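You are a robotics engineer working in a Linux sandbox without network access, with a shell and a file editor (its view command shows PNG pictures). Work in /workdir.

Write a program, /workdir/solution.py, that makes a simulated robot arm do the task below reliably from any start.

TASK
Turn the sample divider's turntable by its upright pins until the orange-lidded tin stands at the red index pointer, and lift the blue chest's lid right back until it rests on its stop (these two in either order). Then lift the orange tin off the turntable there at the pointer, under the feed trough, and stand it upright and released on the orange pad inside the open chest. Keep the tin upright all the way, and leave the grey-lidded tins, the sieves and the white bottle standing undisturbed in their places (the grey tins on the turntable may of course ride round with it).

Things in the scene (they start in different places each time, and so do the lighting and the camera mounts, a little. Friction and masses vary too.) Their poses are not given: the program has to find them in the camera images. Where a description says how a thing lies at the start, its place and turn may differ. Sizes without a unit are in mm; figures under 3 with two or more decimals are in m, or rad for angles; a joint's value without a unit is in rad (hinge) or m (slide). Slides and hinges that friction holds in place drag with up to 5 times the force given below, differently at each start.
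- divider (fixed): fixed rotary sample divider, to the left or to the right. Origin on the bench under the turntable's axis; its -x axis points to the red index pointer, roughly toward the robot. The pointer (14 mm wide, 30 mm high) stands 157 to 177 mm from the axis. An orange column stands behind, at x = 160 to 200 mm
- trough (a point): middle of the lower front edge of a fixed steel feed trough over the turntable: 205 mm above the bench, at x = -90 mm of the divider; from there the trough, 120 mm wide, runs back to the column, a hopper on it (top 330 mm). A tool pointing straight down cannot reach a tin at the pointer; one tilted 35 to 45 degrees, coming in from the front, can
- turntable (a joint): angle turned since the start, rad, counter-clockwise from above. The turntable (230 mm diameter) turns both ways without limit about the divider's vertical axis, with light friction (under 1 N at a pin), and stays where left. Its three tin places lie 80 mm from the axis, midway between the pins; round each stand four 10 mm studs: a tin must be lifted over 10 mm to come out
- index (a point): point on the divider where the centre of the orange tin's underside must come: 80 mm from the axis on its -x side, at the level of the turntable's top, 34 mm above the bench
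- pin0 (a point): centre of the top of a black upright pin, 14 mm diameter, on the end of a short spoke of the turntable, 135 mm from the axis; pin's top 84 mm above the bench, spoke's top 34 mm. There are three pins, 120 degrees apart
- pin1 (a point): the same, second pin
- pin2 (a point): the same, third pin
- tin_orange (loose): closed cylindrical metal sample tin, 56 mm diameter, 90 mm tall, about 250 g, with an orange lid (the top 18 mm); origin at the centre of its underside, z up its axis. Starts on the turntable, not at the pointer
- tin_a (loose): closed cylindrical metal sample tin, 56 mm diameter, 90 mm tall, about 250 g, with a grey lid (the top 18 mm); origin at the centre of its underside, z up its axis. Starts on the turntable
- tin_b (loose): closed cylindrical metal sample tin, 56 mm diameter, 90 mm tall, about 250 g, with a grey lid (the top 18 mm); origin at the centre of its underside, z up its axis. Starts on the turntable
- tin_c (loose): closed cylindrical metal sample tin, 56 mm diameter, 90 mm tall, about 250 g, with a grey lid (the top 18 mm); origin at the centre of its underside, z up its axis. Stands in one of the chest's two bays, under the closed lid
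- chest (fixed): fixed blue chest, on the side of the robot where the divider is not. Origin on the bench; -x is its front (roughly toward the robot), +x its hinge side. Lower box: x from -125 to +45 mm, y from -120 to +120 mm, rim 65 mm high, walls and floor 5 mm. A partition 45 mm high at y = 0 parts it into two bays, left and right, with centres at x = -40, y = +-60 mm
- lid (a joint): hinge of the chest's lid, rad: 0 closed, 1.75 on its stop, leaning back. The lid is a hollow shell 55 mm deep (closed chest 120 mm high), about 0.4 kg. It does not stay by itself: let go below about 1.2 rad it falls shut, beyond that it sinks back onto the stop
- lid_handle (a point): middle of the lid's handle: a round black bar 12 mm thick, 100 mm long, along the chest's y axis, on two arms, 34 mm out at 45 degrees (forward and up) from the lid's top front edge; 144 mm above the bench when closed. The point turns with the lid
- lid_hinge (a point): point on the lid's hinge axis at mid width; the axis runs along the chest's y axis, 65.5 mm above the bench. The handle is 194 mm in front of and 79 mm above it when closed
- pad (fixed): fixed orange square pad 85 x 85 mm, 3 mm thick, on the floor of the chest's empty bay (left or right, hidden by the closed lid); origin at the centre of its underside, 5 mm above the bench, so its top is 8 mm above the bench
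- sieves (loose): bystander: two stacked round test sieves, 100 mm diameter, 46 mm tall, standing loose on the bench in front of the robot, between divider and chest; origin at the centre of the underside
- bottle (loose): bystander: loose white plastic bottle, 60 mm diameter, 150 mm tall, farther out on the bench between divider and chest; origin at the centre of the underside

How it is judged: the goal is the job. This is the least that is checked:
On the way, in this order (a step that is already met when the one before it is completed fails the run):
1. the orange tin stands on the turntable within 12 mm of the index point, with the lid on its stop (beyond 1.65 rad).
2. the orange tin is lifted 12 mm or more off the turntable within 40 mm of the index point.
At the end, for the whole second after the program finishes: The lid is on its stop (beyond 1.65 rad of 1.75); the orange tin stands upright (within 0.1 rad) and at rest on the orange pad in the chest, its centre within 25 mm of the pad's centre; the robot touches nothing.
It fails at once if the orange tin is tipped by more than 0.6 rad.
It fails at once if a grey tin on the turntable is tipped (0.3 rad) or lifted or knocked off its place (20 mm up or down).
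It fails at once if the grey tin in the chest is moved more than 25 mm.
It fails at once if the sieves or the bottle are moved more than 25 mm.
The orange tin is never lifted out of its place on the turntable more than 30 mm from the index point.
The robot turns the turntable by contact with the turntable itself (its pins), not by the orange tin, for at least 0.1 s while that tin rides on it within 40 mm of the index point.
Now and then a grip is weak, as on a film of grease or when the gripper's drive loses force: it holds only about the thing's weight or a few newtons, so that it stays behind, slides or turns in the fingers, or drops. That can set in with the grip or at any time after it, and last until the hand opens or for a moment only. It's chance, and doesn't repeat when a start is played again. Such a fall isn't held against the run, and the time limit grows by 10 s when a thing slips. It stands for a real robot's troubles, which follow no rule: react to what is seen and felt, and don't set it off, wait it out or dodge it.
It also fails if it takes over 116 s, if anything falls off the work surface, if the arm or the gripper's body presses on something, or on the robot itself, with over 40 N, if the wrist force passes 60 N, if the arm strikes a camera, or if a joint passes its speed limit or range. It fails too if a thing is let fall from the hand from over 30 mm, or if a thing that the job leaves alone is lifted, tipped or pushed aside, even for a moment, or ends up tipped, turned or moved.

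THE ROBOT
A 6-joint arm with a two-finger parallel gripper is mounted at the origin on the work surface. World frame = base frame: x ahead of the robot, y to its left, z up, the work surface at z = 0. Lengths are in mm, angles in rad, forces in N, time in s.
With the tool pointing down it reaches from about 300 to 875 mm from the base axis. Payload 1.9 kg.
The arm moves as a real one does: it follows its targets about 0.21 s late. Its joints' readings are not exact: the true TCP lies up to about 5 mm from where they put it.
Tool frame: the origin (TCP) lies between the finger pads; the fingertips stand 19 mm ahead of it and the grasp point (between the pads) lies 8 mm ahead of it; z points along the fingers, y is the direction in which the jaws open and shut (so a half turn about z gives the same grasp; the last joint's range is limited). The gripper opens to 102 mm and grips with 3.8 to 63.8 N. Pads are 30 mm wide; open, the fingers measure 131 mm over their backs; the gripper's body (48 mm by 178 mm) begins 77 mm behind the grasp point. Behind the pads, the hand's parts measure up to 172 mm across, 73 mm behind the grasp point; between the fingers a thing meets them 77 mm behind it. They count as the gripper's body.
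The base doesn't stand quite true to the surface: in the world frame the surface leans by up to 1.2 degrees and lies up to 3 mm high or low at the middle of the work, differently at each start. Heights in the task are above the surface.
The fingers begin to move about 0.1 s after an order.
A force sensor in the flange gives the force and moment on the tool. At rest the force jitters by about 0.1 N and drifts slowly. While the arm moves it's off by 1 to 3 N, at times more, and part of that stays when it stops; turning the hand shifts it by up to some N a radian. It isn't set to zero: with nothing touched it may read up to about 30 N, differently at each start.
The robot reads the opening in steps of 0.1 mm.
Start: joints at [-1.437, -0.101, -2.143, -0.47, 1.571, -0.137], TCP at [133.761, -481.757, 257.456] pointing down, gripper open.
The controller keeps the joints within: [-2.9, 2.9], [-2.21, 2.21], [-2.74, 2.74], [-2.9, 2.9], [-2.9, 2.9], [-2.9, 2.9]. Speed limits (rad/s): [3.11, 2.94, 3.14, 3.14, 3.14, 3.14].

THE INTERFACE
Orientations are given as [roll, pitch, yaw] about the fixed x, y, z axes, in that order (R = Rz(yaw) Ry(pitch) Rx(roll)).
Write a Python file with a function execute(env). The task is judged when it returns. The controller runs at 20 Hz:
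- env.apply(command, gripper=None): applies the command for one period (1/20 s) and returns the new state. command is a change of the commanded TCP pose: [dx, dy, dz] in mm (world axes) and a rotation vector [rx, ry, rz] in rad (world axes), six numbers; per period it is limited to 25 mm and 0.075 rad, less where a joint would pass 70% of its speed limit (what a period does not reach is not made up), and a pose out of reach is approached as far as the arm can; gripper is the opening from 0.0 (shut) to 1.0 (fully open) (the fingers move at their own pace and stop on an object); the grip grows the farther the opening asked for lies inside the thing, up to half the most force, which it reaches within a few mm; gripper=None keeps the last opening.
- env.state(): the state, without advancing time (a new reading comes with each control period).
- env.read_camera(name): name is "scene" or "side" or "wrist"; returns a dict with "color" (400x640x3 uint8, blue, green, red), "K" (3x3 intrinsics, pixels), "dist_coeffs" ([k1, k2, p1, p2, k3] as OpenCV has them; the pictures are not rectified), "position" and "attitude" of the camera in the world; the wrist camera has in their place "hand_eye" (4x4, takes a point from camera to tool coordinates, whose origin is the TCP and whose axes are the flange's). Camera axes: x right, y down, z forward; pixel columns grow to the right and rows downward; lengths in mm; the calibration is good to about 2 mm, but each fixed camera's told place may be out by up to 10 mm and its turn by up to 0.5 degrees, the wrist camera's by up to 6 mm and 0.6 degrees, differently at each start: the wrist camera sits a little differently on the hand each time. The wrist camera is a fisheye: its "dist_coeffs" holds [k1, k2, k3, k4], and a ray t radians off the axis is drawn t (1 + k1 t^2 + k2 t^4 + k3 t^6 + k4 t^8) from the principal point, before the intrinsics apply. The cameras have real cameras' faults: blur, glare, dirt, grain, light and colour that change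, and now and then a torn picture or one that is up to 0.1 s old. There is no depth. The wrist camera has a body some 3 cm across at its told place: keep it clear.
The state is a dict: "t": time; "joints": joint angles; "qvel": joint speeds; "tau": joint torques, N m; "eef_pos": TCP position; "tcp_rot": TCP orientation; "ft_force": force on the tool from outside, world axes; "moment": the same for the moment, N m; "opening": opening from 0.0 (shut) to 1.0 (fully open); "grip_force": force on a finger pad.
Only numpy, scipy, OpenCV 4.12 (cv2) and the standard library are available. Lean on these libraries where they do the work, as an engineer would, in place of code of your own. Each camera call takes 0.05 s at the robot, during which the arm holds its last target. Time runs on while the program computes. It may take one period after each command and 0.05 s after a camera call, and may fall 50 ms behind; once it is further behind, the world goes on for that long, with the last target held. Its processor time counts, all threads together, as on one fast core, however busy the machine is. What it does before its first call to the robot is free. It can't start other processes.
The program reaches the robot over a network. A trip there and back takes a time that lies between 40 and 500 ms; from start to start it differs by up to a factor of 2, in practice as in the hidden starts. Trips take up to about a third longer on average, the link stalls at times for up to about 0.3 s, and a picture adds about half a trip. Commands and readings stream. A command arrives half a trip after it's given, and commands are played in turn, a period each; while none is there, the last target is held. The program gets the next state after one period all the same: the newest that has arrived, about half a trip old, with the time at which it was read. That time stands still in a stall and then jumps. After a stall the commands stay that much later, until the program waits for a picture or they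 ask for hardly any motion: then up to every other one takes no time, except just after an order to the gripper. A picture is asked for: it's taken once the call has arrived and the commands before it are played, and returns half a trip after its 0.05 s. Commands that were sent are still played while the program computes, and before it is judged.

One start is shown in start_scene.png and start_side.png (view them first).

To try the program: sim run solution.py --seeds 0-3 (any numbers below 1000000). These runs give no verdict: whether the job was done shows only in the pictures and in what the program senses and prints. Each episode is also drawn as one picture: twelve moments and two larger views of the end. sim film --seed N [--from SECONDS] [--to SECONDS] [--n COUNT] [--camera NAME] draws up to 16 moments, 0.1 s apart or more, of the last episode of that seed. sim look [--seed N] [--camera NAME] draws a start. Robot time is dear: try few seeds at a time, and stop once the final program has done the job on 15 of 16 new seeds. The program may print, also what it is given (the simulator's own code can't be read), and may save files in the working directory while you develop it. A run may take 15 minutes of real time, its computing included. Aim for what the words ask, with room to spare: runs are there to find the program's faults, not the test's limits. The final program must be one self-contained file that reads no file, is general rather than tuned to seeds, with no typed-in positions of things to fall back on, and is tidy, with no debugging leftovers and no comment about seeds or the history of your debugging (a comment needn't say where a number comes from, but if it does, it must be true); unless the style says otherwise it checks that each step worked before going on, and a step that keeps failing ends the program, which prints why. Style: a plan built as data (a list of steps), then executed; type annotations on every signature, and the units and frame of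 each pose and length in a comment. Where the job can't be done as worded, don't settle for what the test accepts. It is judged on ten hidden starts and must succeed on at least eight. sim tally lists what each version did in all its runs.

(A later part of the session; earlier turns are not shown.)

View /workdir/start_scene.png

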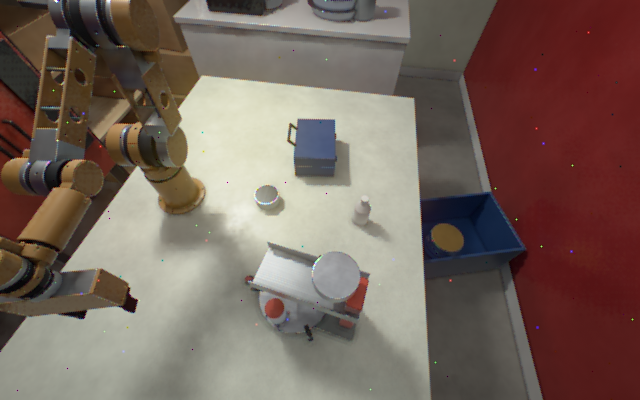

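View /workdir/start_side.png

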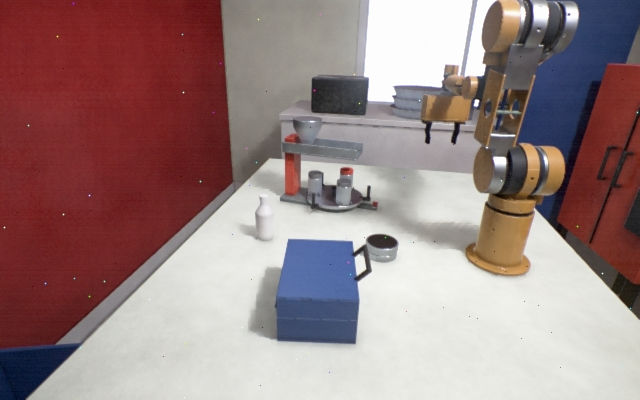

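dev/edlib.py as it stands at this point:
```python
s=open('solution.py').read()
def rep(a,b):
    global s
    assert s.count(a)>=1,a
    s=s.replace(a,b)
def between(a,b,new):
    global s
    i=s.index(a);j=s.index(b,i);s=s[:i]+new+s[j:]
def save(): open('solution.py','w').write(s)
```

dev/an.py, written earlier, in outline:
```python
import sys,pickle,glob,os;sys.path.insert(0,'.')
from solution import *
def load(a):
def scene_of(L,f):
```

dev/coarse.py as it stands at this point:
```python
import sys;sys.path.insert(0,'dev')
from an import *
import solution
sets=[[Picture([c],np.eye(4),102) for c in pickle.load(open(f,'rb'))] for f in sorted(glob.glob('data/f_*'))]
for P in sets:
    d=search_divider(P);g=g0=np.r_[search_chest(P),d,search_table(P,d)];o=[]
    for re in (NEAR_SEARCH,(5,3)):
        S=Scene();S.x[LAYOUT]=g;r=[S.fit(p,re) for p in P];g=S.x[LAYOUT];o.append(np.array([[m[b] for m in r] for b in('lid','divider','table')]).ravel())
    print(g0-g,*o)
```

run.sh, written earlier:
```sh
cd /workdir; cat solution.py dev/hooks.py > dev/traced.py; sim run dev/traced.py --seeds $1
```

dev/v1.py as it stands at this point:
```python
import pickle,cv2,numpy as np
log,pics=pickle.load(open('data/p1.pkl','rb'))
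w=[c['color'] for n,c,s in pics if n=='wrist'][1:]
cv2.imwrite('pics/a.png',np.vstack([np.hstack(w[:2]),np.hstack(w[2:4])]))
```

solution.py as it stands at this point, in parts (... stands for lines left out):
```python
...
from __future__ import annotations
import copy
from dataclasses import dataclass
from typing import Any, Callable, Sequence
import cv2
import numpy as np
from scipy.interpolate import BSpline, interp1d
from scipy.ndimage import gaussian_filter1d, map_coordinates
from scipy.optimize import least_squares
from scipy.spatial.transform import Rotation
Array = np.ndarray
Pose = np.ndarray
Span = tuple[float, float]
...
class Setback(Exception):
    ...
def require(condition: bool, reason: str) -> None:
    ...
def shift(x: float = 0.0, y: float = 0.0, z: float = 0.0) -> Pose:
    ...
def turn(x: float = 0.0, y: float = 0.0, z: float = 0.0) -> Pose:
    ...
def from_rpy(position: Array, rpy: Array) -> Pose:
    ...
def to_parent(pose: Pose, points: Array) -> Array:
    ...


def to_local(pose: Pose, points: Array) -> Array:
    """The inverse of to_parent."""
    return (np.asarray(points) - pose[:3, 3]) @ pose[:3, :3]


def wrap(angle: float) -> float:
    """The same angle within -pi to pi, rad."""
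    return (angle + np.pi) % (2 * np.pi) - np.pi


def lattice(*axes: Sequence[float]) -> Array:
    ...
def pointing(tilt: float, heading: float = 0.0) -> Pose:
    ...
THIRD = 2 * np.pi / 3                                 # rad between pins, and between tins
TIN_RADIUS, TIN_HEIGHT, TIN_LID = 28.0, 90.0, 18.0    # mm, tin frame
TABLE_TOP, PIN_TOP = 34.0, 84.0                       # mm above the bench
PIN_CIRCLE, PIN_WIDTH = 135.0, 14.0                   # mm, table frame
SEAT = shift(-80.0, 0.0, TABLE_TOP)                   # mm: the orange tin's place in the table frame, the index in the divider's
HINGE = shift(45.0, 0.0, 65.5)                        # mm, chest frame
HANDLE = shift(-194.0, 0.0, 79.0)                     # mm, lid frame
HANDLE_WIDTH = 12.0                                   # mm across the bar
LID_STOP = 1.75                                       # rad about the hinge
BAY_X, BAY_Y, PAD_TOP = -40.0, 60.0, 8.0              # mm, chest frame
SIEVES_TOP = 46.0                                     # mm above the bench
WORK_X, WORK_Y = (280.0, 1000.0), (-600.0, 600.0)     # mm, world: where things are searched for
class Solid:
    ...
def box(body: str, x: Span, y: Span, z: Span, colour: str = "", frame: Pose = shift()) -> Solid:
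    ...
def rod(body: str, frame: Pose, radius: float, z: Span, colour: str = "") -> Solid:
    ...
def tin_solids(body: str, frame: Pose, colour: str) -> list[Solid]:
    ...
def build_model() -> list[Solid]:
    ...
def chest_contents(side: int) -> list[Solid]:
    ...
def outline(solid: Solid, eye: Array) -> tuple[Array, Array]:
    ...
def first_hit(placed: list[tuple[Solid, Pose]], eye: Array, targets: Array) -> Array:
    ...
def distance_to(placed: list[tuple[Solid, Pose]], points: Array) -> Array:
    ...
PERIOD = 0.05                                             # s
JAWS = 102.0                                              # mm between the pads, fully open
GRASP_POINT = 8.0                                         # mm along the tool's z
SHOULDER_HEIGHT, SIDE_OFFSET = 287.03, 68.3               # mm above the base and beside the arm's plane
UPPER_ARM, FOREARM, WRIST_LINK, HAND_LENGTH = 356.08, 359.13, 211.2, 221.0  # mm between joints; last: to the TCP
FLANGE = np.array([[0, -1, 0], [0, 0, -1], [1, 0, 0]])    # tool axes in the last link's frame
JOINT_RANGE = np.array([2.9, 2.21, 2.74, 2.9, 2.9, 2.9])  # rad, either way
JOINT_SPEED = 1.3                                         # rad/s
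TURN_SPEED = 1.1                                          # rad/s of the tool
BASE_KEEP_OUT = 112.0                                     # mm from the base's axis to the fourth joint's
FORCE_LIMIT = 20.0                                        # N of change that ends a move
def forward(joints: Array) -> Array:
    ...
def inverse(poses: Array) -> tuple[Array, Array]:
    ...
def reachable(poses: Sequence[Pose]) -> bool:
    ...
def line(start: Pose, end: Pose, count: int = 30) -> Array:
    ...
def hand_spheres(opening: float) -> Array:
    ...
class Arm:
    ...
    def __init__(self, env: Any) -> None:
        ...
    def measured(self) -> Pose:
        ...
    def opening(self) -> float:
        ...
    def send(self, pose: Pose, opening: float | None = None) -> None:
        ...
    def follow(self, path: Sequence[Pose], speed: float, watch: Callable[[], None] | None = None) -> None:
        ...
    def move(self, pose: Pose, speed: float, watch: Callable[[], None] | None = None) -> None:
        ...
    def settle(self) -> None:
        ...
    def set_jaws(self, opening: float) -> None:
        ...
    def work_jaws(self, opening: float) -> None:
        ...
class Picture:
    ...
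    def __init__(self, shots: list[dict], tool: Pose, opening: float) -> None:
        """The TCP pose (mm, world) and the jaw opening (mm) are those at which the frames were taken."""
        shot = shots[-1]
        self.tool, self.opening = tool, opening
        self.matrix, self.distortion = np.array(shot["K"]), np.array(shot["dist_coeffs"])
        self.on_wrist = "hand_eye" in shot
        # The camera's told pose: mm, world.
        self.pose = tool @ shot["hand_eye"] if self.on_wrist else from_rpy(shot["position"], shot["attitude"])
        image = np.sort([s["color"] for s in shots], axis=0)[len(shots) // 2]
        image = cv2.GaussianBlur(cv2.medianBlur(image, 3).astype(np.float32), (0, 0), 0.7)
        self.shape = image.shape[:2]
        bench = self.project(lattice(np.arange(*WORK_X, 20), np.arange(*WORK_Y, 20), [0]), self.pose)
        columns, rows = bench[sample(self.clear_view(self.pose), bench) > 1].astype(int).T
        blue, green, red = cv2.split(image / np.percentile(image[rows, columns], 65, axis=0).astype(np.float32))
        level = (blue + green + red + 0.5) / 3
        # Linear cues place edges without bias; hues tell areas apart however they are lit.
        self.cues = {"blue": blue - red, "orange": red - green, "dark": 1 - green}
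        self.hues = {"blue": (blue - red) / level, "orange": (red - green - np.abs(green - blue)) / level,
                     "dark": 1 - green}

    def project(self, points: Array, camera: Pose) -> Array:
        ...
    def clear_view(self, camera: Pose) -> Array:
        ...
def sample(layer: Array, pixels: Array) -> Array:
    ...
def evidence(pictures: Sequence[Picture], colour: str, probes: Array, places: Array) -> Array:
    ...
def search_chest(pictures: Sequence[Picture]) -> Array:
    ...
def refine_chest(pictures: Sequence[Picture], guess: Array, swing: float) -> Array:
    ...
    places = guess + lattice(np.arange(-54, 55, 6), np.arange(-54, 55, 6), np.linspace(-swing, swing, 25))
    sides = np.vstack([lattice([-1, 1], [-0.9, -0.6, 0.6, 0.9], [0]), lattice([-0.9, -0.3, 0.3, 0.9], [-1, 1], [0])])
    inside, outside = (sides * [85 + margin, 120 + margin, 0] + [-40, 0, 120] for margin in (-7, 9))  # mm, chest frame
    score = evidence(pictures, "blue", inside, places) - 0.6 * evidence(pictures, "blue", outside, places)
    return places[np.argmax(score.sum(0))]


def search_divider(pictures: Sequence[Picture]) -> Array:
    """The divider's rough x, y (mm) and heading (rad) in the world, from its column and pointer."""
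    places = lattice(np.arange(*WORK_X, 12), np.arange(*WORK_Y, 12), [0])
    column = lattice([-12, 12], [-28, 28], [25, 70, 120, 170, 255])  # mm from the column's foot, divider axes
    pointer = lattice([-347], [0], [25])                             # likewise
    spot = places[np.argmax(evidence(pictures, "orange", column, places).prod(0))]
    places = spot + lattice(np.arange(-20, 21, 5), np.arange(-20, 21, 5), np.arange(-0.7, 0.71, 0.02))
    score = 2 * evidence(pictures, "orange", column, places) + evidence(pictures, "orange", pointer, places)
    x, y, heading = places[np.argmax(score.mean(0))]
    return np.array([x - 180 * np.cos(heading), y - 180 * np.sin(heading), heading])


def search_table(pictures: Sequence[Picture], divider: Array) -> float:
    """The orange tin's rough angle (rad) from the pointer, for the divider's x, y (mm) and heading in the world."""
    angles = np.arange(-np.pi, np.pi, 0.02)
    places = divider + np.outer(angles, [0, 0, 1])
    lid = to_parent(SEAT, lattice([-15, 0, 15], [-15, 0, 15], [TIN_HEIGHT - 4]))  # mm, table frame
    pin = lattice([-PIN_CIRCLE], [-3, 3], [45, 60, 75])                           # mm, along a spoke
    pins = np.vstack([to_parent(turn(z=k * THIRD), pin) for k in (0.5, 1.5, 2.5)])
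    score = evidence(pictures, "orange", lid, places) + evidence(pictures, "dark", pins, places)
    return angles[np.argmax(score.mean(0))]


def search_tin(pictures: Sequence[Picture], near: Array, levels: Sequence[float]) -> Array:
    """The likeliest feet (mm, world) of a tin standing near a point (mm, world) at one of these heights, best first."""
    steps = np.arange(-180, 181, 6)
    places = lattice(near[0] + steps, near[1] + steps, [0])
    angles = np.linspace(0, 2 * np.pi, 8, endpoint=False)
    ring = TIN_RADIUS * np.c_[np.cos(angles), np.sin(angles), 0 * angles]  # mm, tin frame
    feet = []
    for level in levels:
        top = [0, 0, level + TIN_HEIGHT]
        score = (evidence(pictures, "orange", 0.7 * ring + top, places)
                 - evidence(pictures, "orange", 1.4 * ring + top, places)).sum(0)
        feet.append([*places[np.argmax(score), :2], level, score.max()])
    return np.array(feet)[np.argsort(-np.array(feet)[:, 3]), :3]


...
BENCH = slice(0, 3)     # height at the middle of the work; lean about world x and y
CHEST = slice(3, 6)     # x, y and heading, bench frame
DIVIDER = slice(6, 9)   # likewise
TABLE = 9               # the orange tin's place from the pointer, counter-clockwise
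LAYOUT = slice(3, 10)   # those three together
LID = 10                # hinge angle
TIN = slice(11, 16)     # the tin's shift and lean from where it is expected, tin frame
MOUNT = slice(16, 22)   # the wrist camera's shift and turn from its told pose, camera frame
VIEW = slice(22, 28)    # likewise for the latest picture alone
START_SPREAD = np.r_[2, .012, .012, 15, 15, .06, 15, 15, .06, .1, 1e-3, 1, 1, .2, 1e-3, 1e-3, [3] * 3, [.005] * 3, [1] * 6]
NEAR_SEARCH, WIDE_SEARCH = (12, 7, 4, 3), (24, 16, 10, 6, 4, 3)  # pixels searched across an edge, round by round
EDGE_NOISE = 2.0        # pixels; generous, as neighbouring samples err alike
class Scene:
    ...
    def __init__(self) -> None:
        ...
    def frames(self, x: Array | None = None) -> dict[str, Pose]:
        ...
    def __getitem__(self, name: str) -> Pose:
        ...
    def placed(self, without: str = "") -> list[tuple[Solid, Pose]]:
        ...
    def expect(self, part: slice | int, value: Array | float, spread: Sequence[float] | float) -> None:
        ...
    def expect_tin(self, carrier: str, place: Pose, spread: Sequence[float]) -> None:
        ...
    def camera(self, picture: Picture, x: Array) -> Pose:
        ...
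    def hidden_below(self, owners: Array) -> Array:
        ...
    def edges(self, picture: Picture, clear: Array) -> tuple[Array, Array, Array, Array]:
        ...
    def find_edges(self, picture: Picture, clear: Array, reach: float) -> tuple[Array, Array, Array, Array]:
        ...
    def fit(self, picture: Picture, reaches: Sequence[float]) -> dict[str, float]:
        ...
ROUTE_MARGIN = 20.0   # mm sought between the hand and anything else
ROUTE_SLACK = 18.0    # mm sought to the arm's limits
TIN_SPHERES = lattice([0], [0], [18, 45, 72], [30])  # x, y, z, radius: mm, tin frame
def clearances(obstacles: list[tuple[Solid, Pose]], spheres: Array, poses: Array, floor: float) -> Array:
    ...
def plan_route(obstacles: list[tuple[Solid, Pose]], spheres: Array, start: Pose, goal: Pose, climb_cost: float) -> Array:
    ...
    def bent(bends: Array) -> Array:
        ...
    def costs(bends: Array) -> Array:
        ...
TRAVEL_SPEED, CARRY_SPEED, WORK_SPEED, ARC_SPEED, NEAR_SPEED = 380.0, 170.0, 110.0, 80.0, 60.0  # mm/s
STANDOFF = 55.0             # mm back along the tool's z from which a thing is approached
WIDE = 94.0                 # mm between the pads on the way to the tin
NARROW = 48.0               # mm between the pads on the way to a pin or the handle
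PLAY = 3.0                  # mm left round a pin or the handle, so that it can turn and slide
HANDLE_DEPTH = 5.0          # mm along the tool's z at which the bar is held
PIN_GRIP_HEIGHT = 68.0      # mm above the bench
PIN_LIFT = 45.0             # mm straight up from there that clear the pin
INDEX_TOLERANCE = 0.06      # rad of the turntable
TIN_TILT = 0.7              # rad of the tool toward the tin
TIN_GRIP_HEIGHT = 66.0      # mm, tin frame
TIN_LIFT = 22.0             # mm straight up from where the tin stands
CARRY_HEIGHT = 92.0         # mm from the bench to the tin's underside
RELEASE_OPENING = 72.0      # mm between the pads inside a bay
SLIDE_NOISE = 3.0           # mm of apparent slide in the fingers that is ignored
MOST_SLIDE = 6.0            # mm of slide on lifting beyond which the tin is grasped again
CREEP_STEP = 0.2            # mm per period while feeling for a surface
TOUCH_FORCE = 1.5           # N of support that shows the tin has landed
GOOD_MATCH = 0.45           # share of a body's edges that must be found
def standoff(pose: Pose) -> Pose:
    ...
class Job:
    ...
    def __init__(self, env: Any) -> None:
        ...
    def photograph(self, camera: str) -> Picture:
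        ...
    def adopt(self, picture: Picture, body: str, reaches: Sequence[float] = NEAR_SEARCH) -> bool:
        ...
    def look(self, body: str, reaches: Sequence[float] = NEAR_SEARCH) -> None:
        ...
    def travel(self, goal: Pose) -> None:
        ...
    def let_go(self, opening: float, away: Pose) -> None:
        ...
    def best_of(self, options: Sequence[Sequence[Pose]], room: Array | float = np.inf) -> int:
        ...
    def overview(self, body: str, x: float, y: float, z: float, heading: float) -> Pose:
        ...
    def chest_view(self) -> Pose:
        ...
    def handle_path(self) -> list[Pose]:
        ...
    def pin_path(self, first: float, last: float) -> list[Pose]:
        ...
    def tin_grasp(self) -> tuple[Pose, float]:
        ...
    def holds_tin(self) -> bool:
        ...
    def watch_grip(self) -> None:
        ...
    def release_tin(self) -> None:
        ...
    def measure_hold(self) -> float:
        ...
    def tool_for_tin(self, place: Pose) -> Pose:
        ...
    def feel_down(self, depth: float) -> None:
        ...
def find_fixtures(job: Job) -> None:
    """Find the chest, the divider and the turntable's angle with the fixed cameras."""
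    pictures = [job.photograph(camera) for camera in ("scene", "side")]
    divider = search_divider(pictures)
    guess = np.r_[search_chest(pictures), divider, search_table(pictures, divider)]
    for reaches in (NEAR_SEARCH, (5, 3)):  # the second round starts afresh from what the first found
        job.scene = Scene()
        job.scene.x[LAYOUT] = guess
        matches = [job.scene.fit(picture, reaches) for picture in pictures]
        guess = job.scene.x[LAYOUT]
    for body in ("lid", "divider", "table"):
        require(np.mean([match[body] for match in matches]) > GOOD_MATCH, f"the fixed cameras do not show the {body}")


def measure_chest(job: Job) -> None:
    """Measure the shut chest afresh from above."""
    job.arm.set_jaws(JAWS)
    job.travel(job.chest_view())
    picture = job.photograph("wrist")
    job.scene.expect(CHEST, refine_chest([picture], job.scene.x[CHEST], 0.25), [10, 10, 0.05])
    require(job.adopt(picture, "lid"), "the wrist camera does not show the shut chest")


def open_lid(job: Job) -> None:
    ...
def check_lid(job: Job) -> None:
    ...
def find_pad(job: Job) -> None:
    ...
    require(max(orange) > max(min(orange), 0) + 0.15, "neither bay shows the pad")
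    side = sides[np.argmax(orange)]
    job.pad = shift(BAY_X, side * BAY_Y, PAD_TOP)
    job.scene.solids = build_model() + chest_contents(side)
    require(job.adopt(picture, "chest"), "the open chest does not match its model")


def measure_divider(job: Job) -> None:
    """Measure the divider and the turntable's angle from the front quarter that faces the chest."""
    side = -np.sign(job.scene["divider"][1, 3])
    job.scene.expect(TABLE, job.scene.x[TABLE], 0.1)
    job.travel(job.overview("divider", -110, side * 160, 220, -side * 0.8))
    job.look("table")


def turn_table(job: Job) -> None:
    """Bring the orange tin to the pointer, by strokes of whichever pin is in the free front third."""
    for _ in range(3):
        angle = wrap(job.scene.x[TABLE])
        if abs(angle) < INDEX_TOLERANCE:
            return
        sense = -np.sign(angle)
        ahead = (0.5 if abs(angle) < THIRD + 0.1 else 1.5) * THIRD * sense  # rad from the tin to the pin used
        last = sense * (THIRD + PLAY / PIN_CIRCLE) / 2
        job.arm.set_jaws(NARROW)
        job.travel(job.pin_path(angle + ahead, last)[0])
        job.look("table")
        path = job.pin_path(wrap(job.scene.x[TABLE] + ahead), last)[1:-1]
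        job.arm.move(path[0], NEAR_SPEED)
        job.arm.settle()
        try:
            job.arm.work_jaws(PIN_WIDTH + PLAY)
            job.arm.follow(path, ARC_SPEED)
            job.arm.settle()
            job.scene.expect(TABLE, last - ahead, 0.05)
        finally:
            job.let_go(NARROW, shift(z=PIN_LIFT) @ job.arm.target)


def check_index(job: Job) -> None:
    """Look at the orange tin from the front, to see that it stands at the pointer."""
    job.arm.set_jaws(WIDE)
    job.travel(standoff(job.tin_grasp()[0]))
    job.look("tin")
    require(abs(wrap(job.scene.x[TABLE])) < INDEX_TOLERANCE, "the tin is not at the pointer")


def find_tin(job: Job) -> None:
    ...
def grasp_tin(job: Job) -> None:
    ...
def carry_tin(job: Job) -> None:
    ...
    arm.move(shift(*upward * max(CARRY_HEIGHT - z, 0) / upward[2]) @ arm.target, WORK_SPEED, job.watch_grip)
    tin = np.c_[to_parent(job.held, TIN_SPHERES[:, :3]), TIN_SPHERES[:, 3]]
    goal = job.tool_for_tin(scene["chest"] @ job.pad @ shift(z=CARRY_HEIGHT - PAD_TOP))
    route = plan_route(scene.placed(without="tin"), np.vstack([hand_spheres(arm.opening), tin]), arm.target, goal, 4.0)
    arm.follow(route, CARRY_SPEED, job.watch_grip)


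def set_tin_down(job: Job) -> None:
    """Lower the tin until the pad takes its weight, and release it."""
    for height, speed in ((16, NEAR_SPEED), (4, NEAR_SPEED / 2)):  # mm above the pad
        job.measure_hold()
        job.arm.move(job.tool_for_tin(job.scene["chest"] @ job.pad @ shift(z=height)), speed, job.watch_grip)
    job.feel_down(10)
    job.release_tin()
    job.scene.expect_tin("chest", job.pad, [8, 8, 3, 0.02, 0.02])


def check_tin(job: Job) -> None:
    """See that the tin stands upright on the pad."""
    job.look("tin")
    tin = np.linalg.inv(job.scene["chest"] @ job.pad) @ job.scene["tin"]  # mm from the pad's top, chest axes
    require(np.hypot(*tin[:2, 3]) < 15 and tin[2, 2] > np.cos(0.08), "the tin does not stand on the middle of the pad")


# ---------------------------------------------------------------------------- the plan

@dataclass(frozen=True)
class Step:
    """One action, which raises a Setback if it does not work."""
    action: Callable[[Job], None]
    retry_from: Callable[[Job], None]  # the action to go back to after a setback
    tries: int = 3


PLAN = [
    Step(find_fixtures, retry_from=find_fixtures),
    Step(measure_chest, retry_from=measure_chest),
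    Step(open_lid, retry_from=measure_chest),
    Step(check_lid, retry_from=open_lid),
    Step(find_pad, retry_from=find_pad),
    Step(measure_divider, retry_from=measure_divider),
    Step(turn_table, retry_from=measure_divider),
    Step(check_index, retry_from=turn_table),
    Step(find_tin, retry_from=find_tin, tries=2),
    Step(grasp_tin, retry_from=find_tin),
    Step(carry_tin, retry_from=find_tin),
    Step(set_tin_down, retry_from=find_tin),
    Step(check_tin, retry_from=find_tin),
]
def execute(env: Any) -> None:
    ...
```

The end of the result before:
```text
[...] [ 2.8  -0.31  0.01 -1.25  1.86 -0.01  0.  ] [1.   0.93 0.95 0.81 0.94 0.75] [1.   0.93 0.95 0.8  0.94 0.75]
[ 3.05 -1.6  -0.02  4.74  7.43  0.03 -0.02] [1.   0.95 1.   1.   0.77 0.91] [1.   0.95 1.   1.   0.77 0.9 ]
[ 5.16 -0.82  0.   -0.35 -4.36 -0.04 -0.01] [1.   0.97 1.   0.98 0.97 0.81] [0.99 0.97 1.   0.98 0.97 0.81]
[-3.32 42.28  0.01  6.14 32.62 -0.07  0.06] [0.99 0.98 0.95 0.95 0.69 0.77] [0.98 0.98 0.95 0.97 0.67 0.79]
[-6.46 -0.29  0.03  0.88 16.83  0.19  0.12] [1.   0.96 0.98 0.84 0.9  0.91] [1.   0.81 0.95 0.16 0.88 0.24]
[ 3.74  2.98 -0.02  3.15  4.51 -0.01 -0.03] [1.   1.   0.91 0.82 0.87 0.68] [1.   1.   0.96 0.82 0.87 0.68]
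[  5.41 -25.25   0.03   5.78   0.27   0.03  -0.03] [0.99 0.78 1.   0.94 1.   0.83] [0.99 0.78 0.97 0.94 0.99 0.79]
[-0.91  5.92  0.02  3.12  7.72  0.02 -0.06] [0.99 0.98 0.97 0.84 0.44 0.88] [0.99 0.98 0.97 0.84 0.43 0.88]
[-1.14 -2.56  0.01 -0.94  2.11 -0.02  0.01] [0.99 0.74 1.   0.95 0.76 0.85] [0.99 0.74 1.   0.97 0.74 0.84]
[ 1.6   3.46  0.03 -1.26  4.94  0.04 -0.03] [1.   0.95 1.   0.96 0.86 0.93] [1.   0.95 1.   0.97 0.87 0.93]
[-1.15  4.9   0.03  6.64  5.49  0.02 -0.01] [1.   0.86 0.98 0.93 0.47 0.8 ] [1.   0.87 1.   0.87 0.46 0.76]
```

```bash
cd /workdir; python3 - <<'E'
import sys;sys.path.insert(0,'dev')
from edlib import *
between('def search_divider','def search_tin','''def search_divider(pictures: Sequence[Picture]) -> Array:
    """The divider's rough x, y (mm) and heading (rad) in the world, and the orange tin's angle (rad) from the pointer."""
    places = lattice(np.arange(*WORK_X, 8), np.arange(*WORK_Y, 8), [0])
    column = lattice([-12, 12], [-28, 28], [25, 70, 120, 170, 255])  # mm from the column's foot, world axes
    foot = places[np.argmax(evidence(pictures, "orange", column, places).prod(0))]
    x, y, heading = (foot + lattice([-8, 0, 8], [-16, -8, 0, 8, 16], np.arange(-0.6, 0.61, 0.03))).T
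    places = np.c_[x - 180 * np.cos(heading), y - 180 * np.sin(heading), heading]
    pointer = lattice([-172, -162], [-5, 5], [25])                   # mm, divider frame
    fixed = 2 * evidence(pictures, "orange", column + [180, 0, 0], places) + evidence(pictures, "orange", pointer, places)

    angles = np.arange(-np.pi, np.pi, 0.08)
    turned = (places[:, None] + np.outer(angles, [0, 0, 1])).reshape(-1, 3)
    lid = to_parent(SEAT, lattice([-14, 14], [-14, 14], [TIN_HEIGHT - 4]))  # mm, table frame
    pins = np.vstack([to_parent(turn(z=k * THIRD), lattice([-PIN_CIRCLE], [0], [50, 72])) for k in (0.5, 1.5, 2.5)])
    riding = evidence(pictures, "orange", lid, turned) + 2 * evidence(pictures, "dark", pins, turned)
    place, angle = divmod(np.argmax(fixed.sum(0)[:, None] + riding.sum(0).reshape(len(places), -1)), len(angles))
    return np.r_[places[place], angles[angle]]


''')
between('    divider = search_divider(pictures)','    for body in ("lid"','''    job.scene = Scene()
    job.scene.x[LAYOUT] = np.r_[search_chest(pictures), search_divider(pictures)]
    matches = [job.scene.fit(picture, NEAR_SEARCH) for picture in pictures]
''')
save()
E
cat > dev/coarse.py <<'E'
import sys,time;sys.path.insert(0,'dev')
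from an import *
sets=[[Picture([c],np.eye(4),102) for c in pickle.load(open(f,'rb'))] for f in sorted(glob.glob('data/f_*'))]
for f in sorted(glob.glob('data/r_*')):
    L=pickle.load(open(f,'rb'));sets.append([Picture(*p) for p in L['pics'][:2]])
for P in sets:
    t=time.time();g0=np.r_[search_chest(P),search_divider(P)];t=time.time()-t
    S=Scene();S.x[LAYOUT]=g0;r=[S.fit(p,NEAR_SEARCH) for p in P];g=S.x[LAYOUT]
    print(g0-g,g[3:],np.array([[m[b] for m in r] for b in('lid','divider','table')]).ravel(),'%.1f'%t)
E
python3 dev/coarse.py
```

```text
[ 0.43 -4.82  0.02 -0.08  0.97 -0.01  0.02] [ 524.08 -248.97    0.01   -1.08] [0.99 0.97 0.96 0.95 0.77 0.92] 0.8
[-2.7   3.38  0.03 -0.86  4.5   0.04 -0.05] [ 568.82 -186.02    0.17    0.91] [0.99 0.99 0.97 0.98 0.88 0.74] 0.7
[-6.09 -5.86  0.01  4.99  9.06 -0.02 -0.05] [569.92 167.16  -0.16   0.98] [0.99 0.94 0.88 0.9  0.78 0.84] 0.6
[-0.62  3.17  0.02 -5.07 10.49  0.01  0.03] [531.09 352.41  -0.16   0.99] [1.   0.97 1.   0.97 1.   0.87] 0.7
[-1.35  1.61  0.01  0.73 17.04 -0.06  0.03] [ 525.29 -238.15   -0.09   -1.09] [1.   1.   0.91 1.   0.75 0.96] 0.6
[ 2.53 -0.21  0.01 -0.6   0.64  0.01 -0.01] [564.68 116.76  -0.04   0.63] [1.   0.93 0.95 0.81 0.95 0.75] 0.6
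[-4.71 -1.29 -0.01 -1.21 14.13  0.01  0.05] [ 613.29 -160.73   -0.04   -0.95] [1.   0.95 0.1  0.24 0.36 0.3 ] 0.6
[ 4.82 -0.42 -0.   -0.56 -5.68 -0.02  0.01] [557.29 205.5    0.11  -1.31] [1.   0.97 1.   0.98 0.97 0.81] 0.6
[-4.46 33.75  0.   10.92 14.38 -0.1  -0.29] [ 545.08 -278.38    0.1     0.43] [0.99 0.98 0.97 1.   0.21 0.21] 0.4
[-7.59 -1.8   0.03 -3.41 19.02  0.17  0.25] [439.41 316.98  -0.17   1.17] [1.   0.96 0.98 0.85 0.88 0.91] 0.4
[ 3.55  2.15 -0.02 -0.77  7.13 -0.01 -0.01] [566.8  235.77  -0.14   1.11] [1.   1.   0.94 0.82 0.87 0.68] 0.6
[  4.57 -22.26   0.03   3.84   4.8    0.04  -0.01] [ 592.88 -204.62   -0.13   -1.37] [0.99 0.77 1.   0.94 1.   0.83] 0.4
[-1.15  4.05  0.02  3.31 12.81  0.06 -0.13] [ 476.65 -298.34    0.15   -0.94] [0.98 0.97 0.97 0.84 0.42 0.88] 0.5
[-0.94 -2.71  0.01  0.5   1.83 -0.03  0.01] [471.45 323.7   -0.18   1.09] [0.99 0.74 1.   0.95 0.76 0.85] 0.5
[ 1.63  1.37  0.03 -0.66  9.93  0.06 -0.06] [ 516.74 -268.53   -0.09   -1.4 ] [1.   0.95 0.98 0.97 0.86 0.92] 0.4
[-1.47  3.07  0.03  4.83  7.2   0.03 -0.05] [ 543.25 -225.8    -0.06   -1.33] [1.   0.85 1.   0.93 0.46 0.8 ] 0.6
[2.31 7.56 0.02 3.9  0.84 0.01 0.  ] [515.01 255.39  -0.19  -0.75] [0.99 0.99 0.94 1.   0.75 0.94] 0.6
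[2.31 7.56 0.02 3.9  0.84 0.01 0.  ] [515.01 255.39  -0.19  -0.75] [0.99 0.99 0.94 1.   0.75 0.94] 0.5
[-6.12 -5.79  0.01  5.86  6.72 -0.04  0.03] [570.09 166.81  -0.17   0.99] [0.99 0.94 0.9  0.89 0.8  0.84] 0.5
[ 0.4  -5.79  0.02 -0.17  2.94  0.01  0.03] [ 524.25 -248.34    0.02   -1.09] [0.99 0.97 0.98 0.95 0.77 0.92] 0.4
[-2.59  3.46  0.03 -0.79  4.48  0.04 -0.05] [ 568.74 -186.01    0.17    0.91] [0.99 0.99 0.97 0.96 0.88 0.72] 0.4
[-1.35  4.88  0.02  2.88  1.62 -0.02  0.03] [532.03 350.61  -0.16   0.99] [1.   0.97 1.   0.95 0.99 0.9 ] 0.4
```

```bash
cd /workdir; python3 - <<'E'
import sys;sys.path.insert(0,'dev')
from edlib import *
rep('''                     "dark": 1 - green}

''','''                     "dark": cv2.dilate(cv2.morphologyEx(green, cv2.MORPH_BLACKHAT, np.ones((11, 11))), np.ones((3, 3)))}

''')
rep('''def search_divider(pictures: Sequence[Picture]) -> Array:
    """The divider's rough x, y (mm) and heading (rad) in the world, and the orange tin's angle (rad) from the pointer."""''',
'''def search_divider(pictures: Sequence[Picture]) -> list[Array]:
    """Distinct guesses at the divider's x, y (mm) and heading (rad) in the world and the orange tin's angle (rad)."""''')
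between('    place, angle = divmod','def search_tin','''    scores = np.repeat(fixed.sum(0), len(angles)) + riding.sum(0)
    layouts = np.c_[np.repeat(places, len(angles), axis=0), np.tile(angles, len(places))]
    guesses = []
    for _ in range(5):
        guesses.append(layouts[np.argmax(scores)])
        scores[np.all(np.abs(wrap(layouts[:, 2:] - guesses[-1][2:])) < [0.1, 0.25], axis=1)] = -np.inf
    return guesses


''')
rep('def wrap(angle: float) -> float:','def wrap(angle: float | Array) -> float | Array:')
between('    job.scene = Scene()\n    job.scene.x[LAYOUT]','def measure_chest','''    chest, best = search_chest(pictures), 0.0
    for divider in search_divider(pictures):
        scene = Scene()
        scene.x[LAYOUT] = np.r_[chest, divider]
        matches = [scene.fit(picture, NEAR_SEARCH) for picture in pictures]
        shares = [np.mean([match[body] for match in matches]) for body in ("lid", "divider", "table")]
        if min(shares) > GOOD_MATCH and max(match["tin"] for match in matches) > GOOD_MATCH and sum(shares) > best:
            job.scene, best = scene, sum(shares)
    require(best > 0, "the fixed cameras do not show the chest, the divider and the orange tin")


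''')
save()
E
cat > dev/coarse.py <<'E'
import os;os.environ['OMP_NUM_THREADS']='1';os.environ['OPENBLAS_NUM_THREADS']='1'
import sys,time;sys.path.insert(0,'dev')
from an import *
from multiprocessing import Pool
sets=[[([c],np.eye(4),102) for c in pickle.load(open(f,'rb'))] for f in sorted(glob.glob('data/f_*'))]
for f in sorted(glob.glob('data/r_*')): sets.append(pickle.load(open(f,'rb'))['pics'][:2])
def one(k):
    rng=np.random.default_rng(k);o=[]
    for r in range(4):
        P=[Picture(*p) for p in sets[k]]
        if r:
            for p in P: p.pose=p.pose@shift(*rng.normal(0,3,3))@turn(*rng.normal(0,.003,3))
        class J:
            def photograph(s,c): return P[c=='side']
        j=J();t=time.time()
        try: find_fixtures(j);x=j.scene.x[LAYOUT]
        except Setback: x=np.zeros(7)
        if r==0: x0=x;o+=[x0,'%.1f'%(time.time()-t)]
        else: o.append('%4.0f'%np.abs((x-x0)*[1,1,200,1,1,200,135]).max())
    return o
for o in Pool(4).map(one,range(len(sets))): print(*o)
E
python3 dev/coarse.py
```

```text
[ 597.58  173.74   -0.14  524.63 -248.55    0.03   -1.1 ] 3.7    3    4    3
[ 505.08  337.22   -0.03  569.46 -187.68    0.18    0.9 ] 2.7    3    2    8
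[ 562.07 -294.16   -0.18  569.83  167.39   -0.16    0.98] 3.0    3    1    5
[ 551.27 -189.97   -0.13  531.63  351.6    -0.15    0.98] 2.5    5    3    3
[ 473.26  231.99   -0.18  525.35 -238.88   -0.08   -1.1 ] 3.6    4    5    4
[ 553.44 -239.91   -0.07  564.73  116.64   -0.05    0.64] 2.7    1    5    3
[ 566.09  206.04    0.13  594.14 -172.54   -0.11   -1.25] 3.4    5    5    4
[ 605.18 -239.58   -0.06  557.29  205.5     0.11   -1.31] 2.9    0    5    1
[ 619.58  185.23    0.17  545.78 -279.7     0.12    0.63] 3.0  620    4    8
[ 508.6  -261.27   -0.15  438.67  318.16   -0.18    1.17] 2.8    3    5    3
[ 504.43 -295.85    0.13  567.08  235.94   -0.15    1.12] 3.6    3    2    3
[ 575.43  364.26   -0.15  592.88 -204.62   -0.13   -1.37] 2.9    6    3    7
[ 509.08  331.73    0.09  476.41 -298.73    0.15   -0.93] 3.1    4    3    1
[ 592.74 -301.9    -0.07  471.12  325.92   -0.19    1.1 ] 2.7    6    5    2
[ 632.4   178.21   -0.2   516.62 -268.81   -0.09   -1.4 ] 2.6    4    6    3
[ 611.5   235.67    0.14  543.28 -227.15   -0.07   -1.33] 3.2    2    4    2
[ 505.57 -228.93    0.09  514.88  256.38   -0.19   -0.75] 2.6    3    3    5
[ 505.57 -228.93    0.09  514.88  256.38   -0.19   -0.75] 2.6    4    7    1
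[ 562.03 -294.11   -0.19  569.85  167.33   -0.16    0.98] 3.0    5    4    1
[ 597.62  174.41   -0.14  524.64 -248.21    0.03   -1.1 ] 2.4    5    3    3
[ 505.01  337.13   -0.03  569.46 -187.62    0.18    0.9 ] 2.6    2    2    6
[ 551.35 -191.03   -0.13  531.82  350.19   -0.15    0.98] 3.1    2    5    3
```

```bash
cd /workdir; bash dev/run.sh 2; bash dev/run.sh 6-10
```

```text
seed 2: ran (74.4 s, 2.7 s of it while the program computed)
  peaks (forces smoothed over 0.04 s; joint_speed as a share of its limit): {'wrist_N': 6.72, 'joint_speed': 0.41}
  printed:
    72.8 s: done; the tin stands on the pad.
    /workdir/data/r_21985044.pkl find_fixt 0 measure_c 2 open_lid 7 check_lid 22 find_pad 26 measure_d 28 turn_tabl 31 check_ind 44 find_tin 48 grasp_tin 48 carry_tin 55 set_tin_d 60 check_tin 71
seed 2 drawn, picture: /workdir/pics/film_24_2.png
1 run
seed 6: ran (76.53 s, 3.24 s of it while the program computed)
  peaks (forces smoothed over 0.04 s; joint_speed as a share of its limit): {'wrist_N': 11.2, 'joint_speed': 0.41}
  printed:
    74.9 s: done; the tin stands on the pad.
    /workdir/data/r_22001248.pkl find_fixt 0 measure_c 3 open_lid 7 check_lid 23 find_pad 27 measure_d 29 turn_tabl 32 check_ind 44 find_tin 48 grasp_tin 48 carry_tin 55 set_tin_d 60 check_tin 73
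seed 7: ran (71.95 s, 3.61 s of it while the program computed)
  peaks (forces smoothed over 0.04 s; joint_speed as a share of its limit): {'wrist_N': 7.31, 'joint_speed': 0.41}
  printed:
    70.4 s: done; the tin stands on the pad.
    /workdir/data/r_22000525.pkl find_fixt 0 measure_c 2 open_lid 8 check_lid 23 find_pad 27 measure_d 28 turn_tabl 32 check_ind 44 find_tin 48 grasp_tin 48 carry_tin 55 set_tin_d 58 check_tin 69
seed 8: ran (74.18 s, 3.23 s of it while the program computed)
  peaks (forces smoothed over 0.04 s; joint_speed as a share of its limit): {'wrist_N': 6.67, 'joint_speed': 0.41}
  printed:
    72.6 s: done; the tin stands on the pad.
    /workdir/data/r_22001213.pkl find_fixt 0 measure_c 2 open_lid 7 check_lid 22 find_pad 26 measure_d 28 turn_tabl 31 check_ind 44 find_tin 48 grasp_tin 48 carry_tin 55 set_tin_d 60 check_tin 71
seed 9: ran (78.18 s, 3.16 s of it while the program computed)
  peaks (forces smoothed over 0.04 s; joint_speed as a share of its limit): {'wrist_N': 8.83, 'joint_speed': 0.41}
  printed:
    76.6 s: done; the tin stands on the pad.
    /workdir/data/r_22001417.pkl find_fixt 0 measure_c 2 open_lid 8 check_lid 23 find_pad 28 measure_d 29 turn_tabl 33 check_ind 44 find_tin 48 grasp_tin 48 carry_tin 55 set_tin_d 62 check_tin 75
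seed 10: ran (76.97 s, 3.52 s of it while the program computed)
  peaks (forces smoothed over 0.04 s; joint_speed as a share of its limit): {'wrist_N': 7.89, 'joint_speed': 0.41}
  printed:
    75.4 s: done; the tin stands on the pad.
    /workdir/data/r_22011922.pkl find_fixt 0 measure_c 2 open_lid 7 check_lid 23 find_pad 27 measure_d 29 turn_tabl 33 check_ind 45 find_tin 49 grasp_tin 49 carry_tin 56 set_tin_d 62 check_tin 73
seed 6 drawn, picture: /workdir/pics/film_29_6.png
seed 7 drawn, picture: /workdir/pics/film_29_7.png
seed 8 drawn, picture: /workdir/pics/film_29_8.png
seed 9 drawn, picture: /workdir/pics/film_29_9.png
seed 10 drawn, picture: /workdir/pics/film_29_10.png
5 run
```

```bash
cd /workdir; cat > dev/summ.py <<'E'
import sys;sys.path.insert(0,'dev')
from an import *
for f in sorted(glob.glob('data/r_*'),key=os.path.getmtime)[-int(sys.argv[1]):]:
    L=pickle.load(open(f,'rb'));F=L['fits'];g=lambda n:[q for q in F if q['step']==n]
    try:
        St=L['states'];pk={}
        for n in('open_lid','turn_table','grasp_tin','carry_tin','set_tin_down'):
            A=np.array([s[0]['ft_force'] for s in St if s[3]==n]);pk[n]=np.linalg.norm(A[6:]-A[:-6],axis=1).max()
        sd=[s for s in St if s[3]=='set_tin_down'];creep=sum(abs((b[1]-a[1])[2,3]+.2)<1e-6 for a,b in zip(sd,sd[1:]))*.2
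        gf=[s[0]['grip_force'] for s in St if s[3]=='carry_tin']
        print(f[7:15],'lid %.3f idx %.3f'%(g('check_lid')[-1]['x'][LID],g('check_index')[-1]['x'][TABLE]),'slides',np.array([q['x'][13] for q in F if q['on']=='tool']),'creep %.1f'%creep,'fin',F[-1]['x'][11:14],'%.2f'%F[-1]['r']['tin'],'mount',F[-1]['x'][16:19],'dF',np.array(list(pk.values())).round(0),'grip %.0f'%min(gf),'tab',np.array([q['r']['table'] for q in g('measure_divider')+g('turn_table')]),'held',np.array([q['r']['tin'] for q in F if q['on']=='tool']))
    except Exception as e: print(f,repr(e))
E
python3 dev/summ.py 9; python3 - <<'E'
import cv2,numpy as np
cv2.imwrite('pics/a.png',np.vstack([np.hstack([cv2.resize(cv2.imread(f'pics/film_{n}.png')[675:],None,fx=.75,fy=.75) for n in r]) for r in (('24_2','29_6'),('29_7','29_8'),('29_9','29_10'))]))
E
```

View /workdir/pics/a.png

```text
21925155 lid 1.740 idx 0.006 slides [-0.45  0.95  0.86] creep 0.0 fin [-0.39  0.4   0.56] 0.93 mount [-0.56 -0.72  2.73] dF [7. 3. 3. 2. 6.] grip 32 tab [0.8 0.8] held [0.97 1.   1.  ]
21925596 lid 1.754 idx -0.005 slides [-1.21  0.73  1.15] creep 0.0 fin [-0.79  0.73 -0.13] 0.81 mount [ 3.71 -1.44  1.65] dF [5. 6. 4. 2. 7.] grip 32 tab [0.69 0.69] held [1.   0.89 0.73]
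21926645 lid 1.758 idx 0.004 slides [-2.67  1.03  0.89] creep 0.0 fin [ 0.05 -0.6   0.05] 0.74 mount [ 0.25  2.71 -2.55] dF [4. 3. 3. 2. 7.] grip 32 tab [0.93 0.72] held [0.85 1.   0.94]
21985044 lid 1.750 idx -0.001 slides [-0.25  1.02  0.39] creep 8.0 fin [-0.29 -0.68 -0.28] 1.00 mount [ 0.09 -3.16 -0.37] dF [7. 3. 5. 3. 8.] grip 32 tab [0.83 0.85] held [1.   0.92 0.93]
22000525 lid 1.745 idx 0.009 slides [-1.8  -0.11 -0.3 ] creep 6.6 fin [-0.56  0.64 -0.48] 1.00 mount [ 1.56 -0.43  3.26] dF [9. 5. 4. 2. 8.] grip 32 tab [0.75 0.58] held [0.83 1.   1.  ]
22001213 lid 1.756 idx 0.003 slides [-1.41  0.95  0.89] creep 7.6 fin [-0.32 -1.03 -0.38] 0.96 mount [ 2.52 -1.46  1.58] dF [6. 4. 4. 2. 7.] grip 32 tab [0.9 0.9] held [1.   0.89 0.84]
22001248 lid 1.759 idx 0.009 slides [-0.99  1.28  0.51] creep 8.8 fin [ 0.19 -1.29 -0.03] 0.78 mount [-1.74 -0.13  3.91] dF [ 6.  4.  3.  2. 12.] grip 32 tab [0.8  0.89] held [0.97 0.86 0.81]
22001417 lid 1.755 idx 0.004 slides [-0.27  0.89  1.11] creep 9.4 fin [ 0.59  0.4  -0.02] 1.00 mount [-1.9   1.01  3.04] dF [7. 2. 4. 3. 9.] grip 32 tab [0.64 0.93] held [1.   0.92 0.94]
22011922 lid 1.754 idx 0.001 slides [-1.14  1.18  1.32] creep 8.2 fin [ 0.12 -0.88 -0.25] 0.92 mount [ 3.48 -1.12 -2.39] dF [4. 3. 3. 2. 8.] grip 32 tab [0.89 0.84] held [1.   0.92 0.85]
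```

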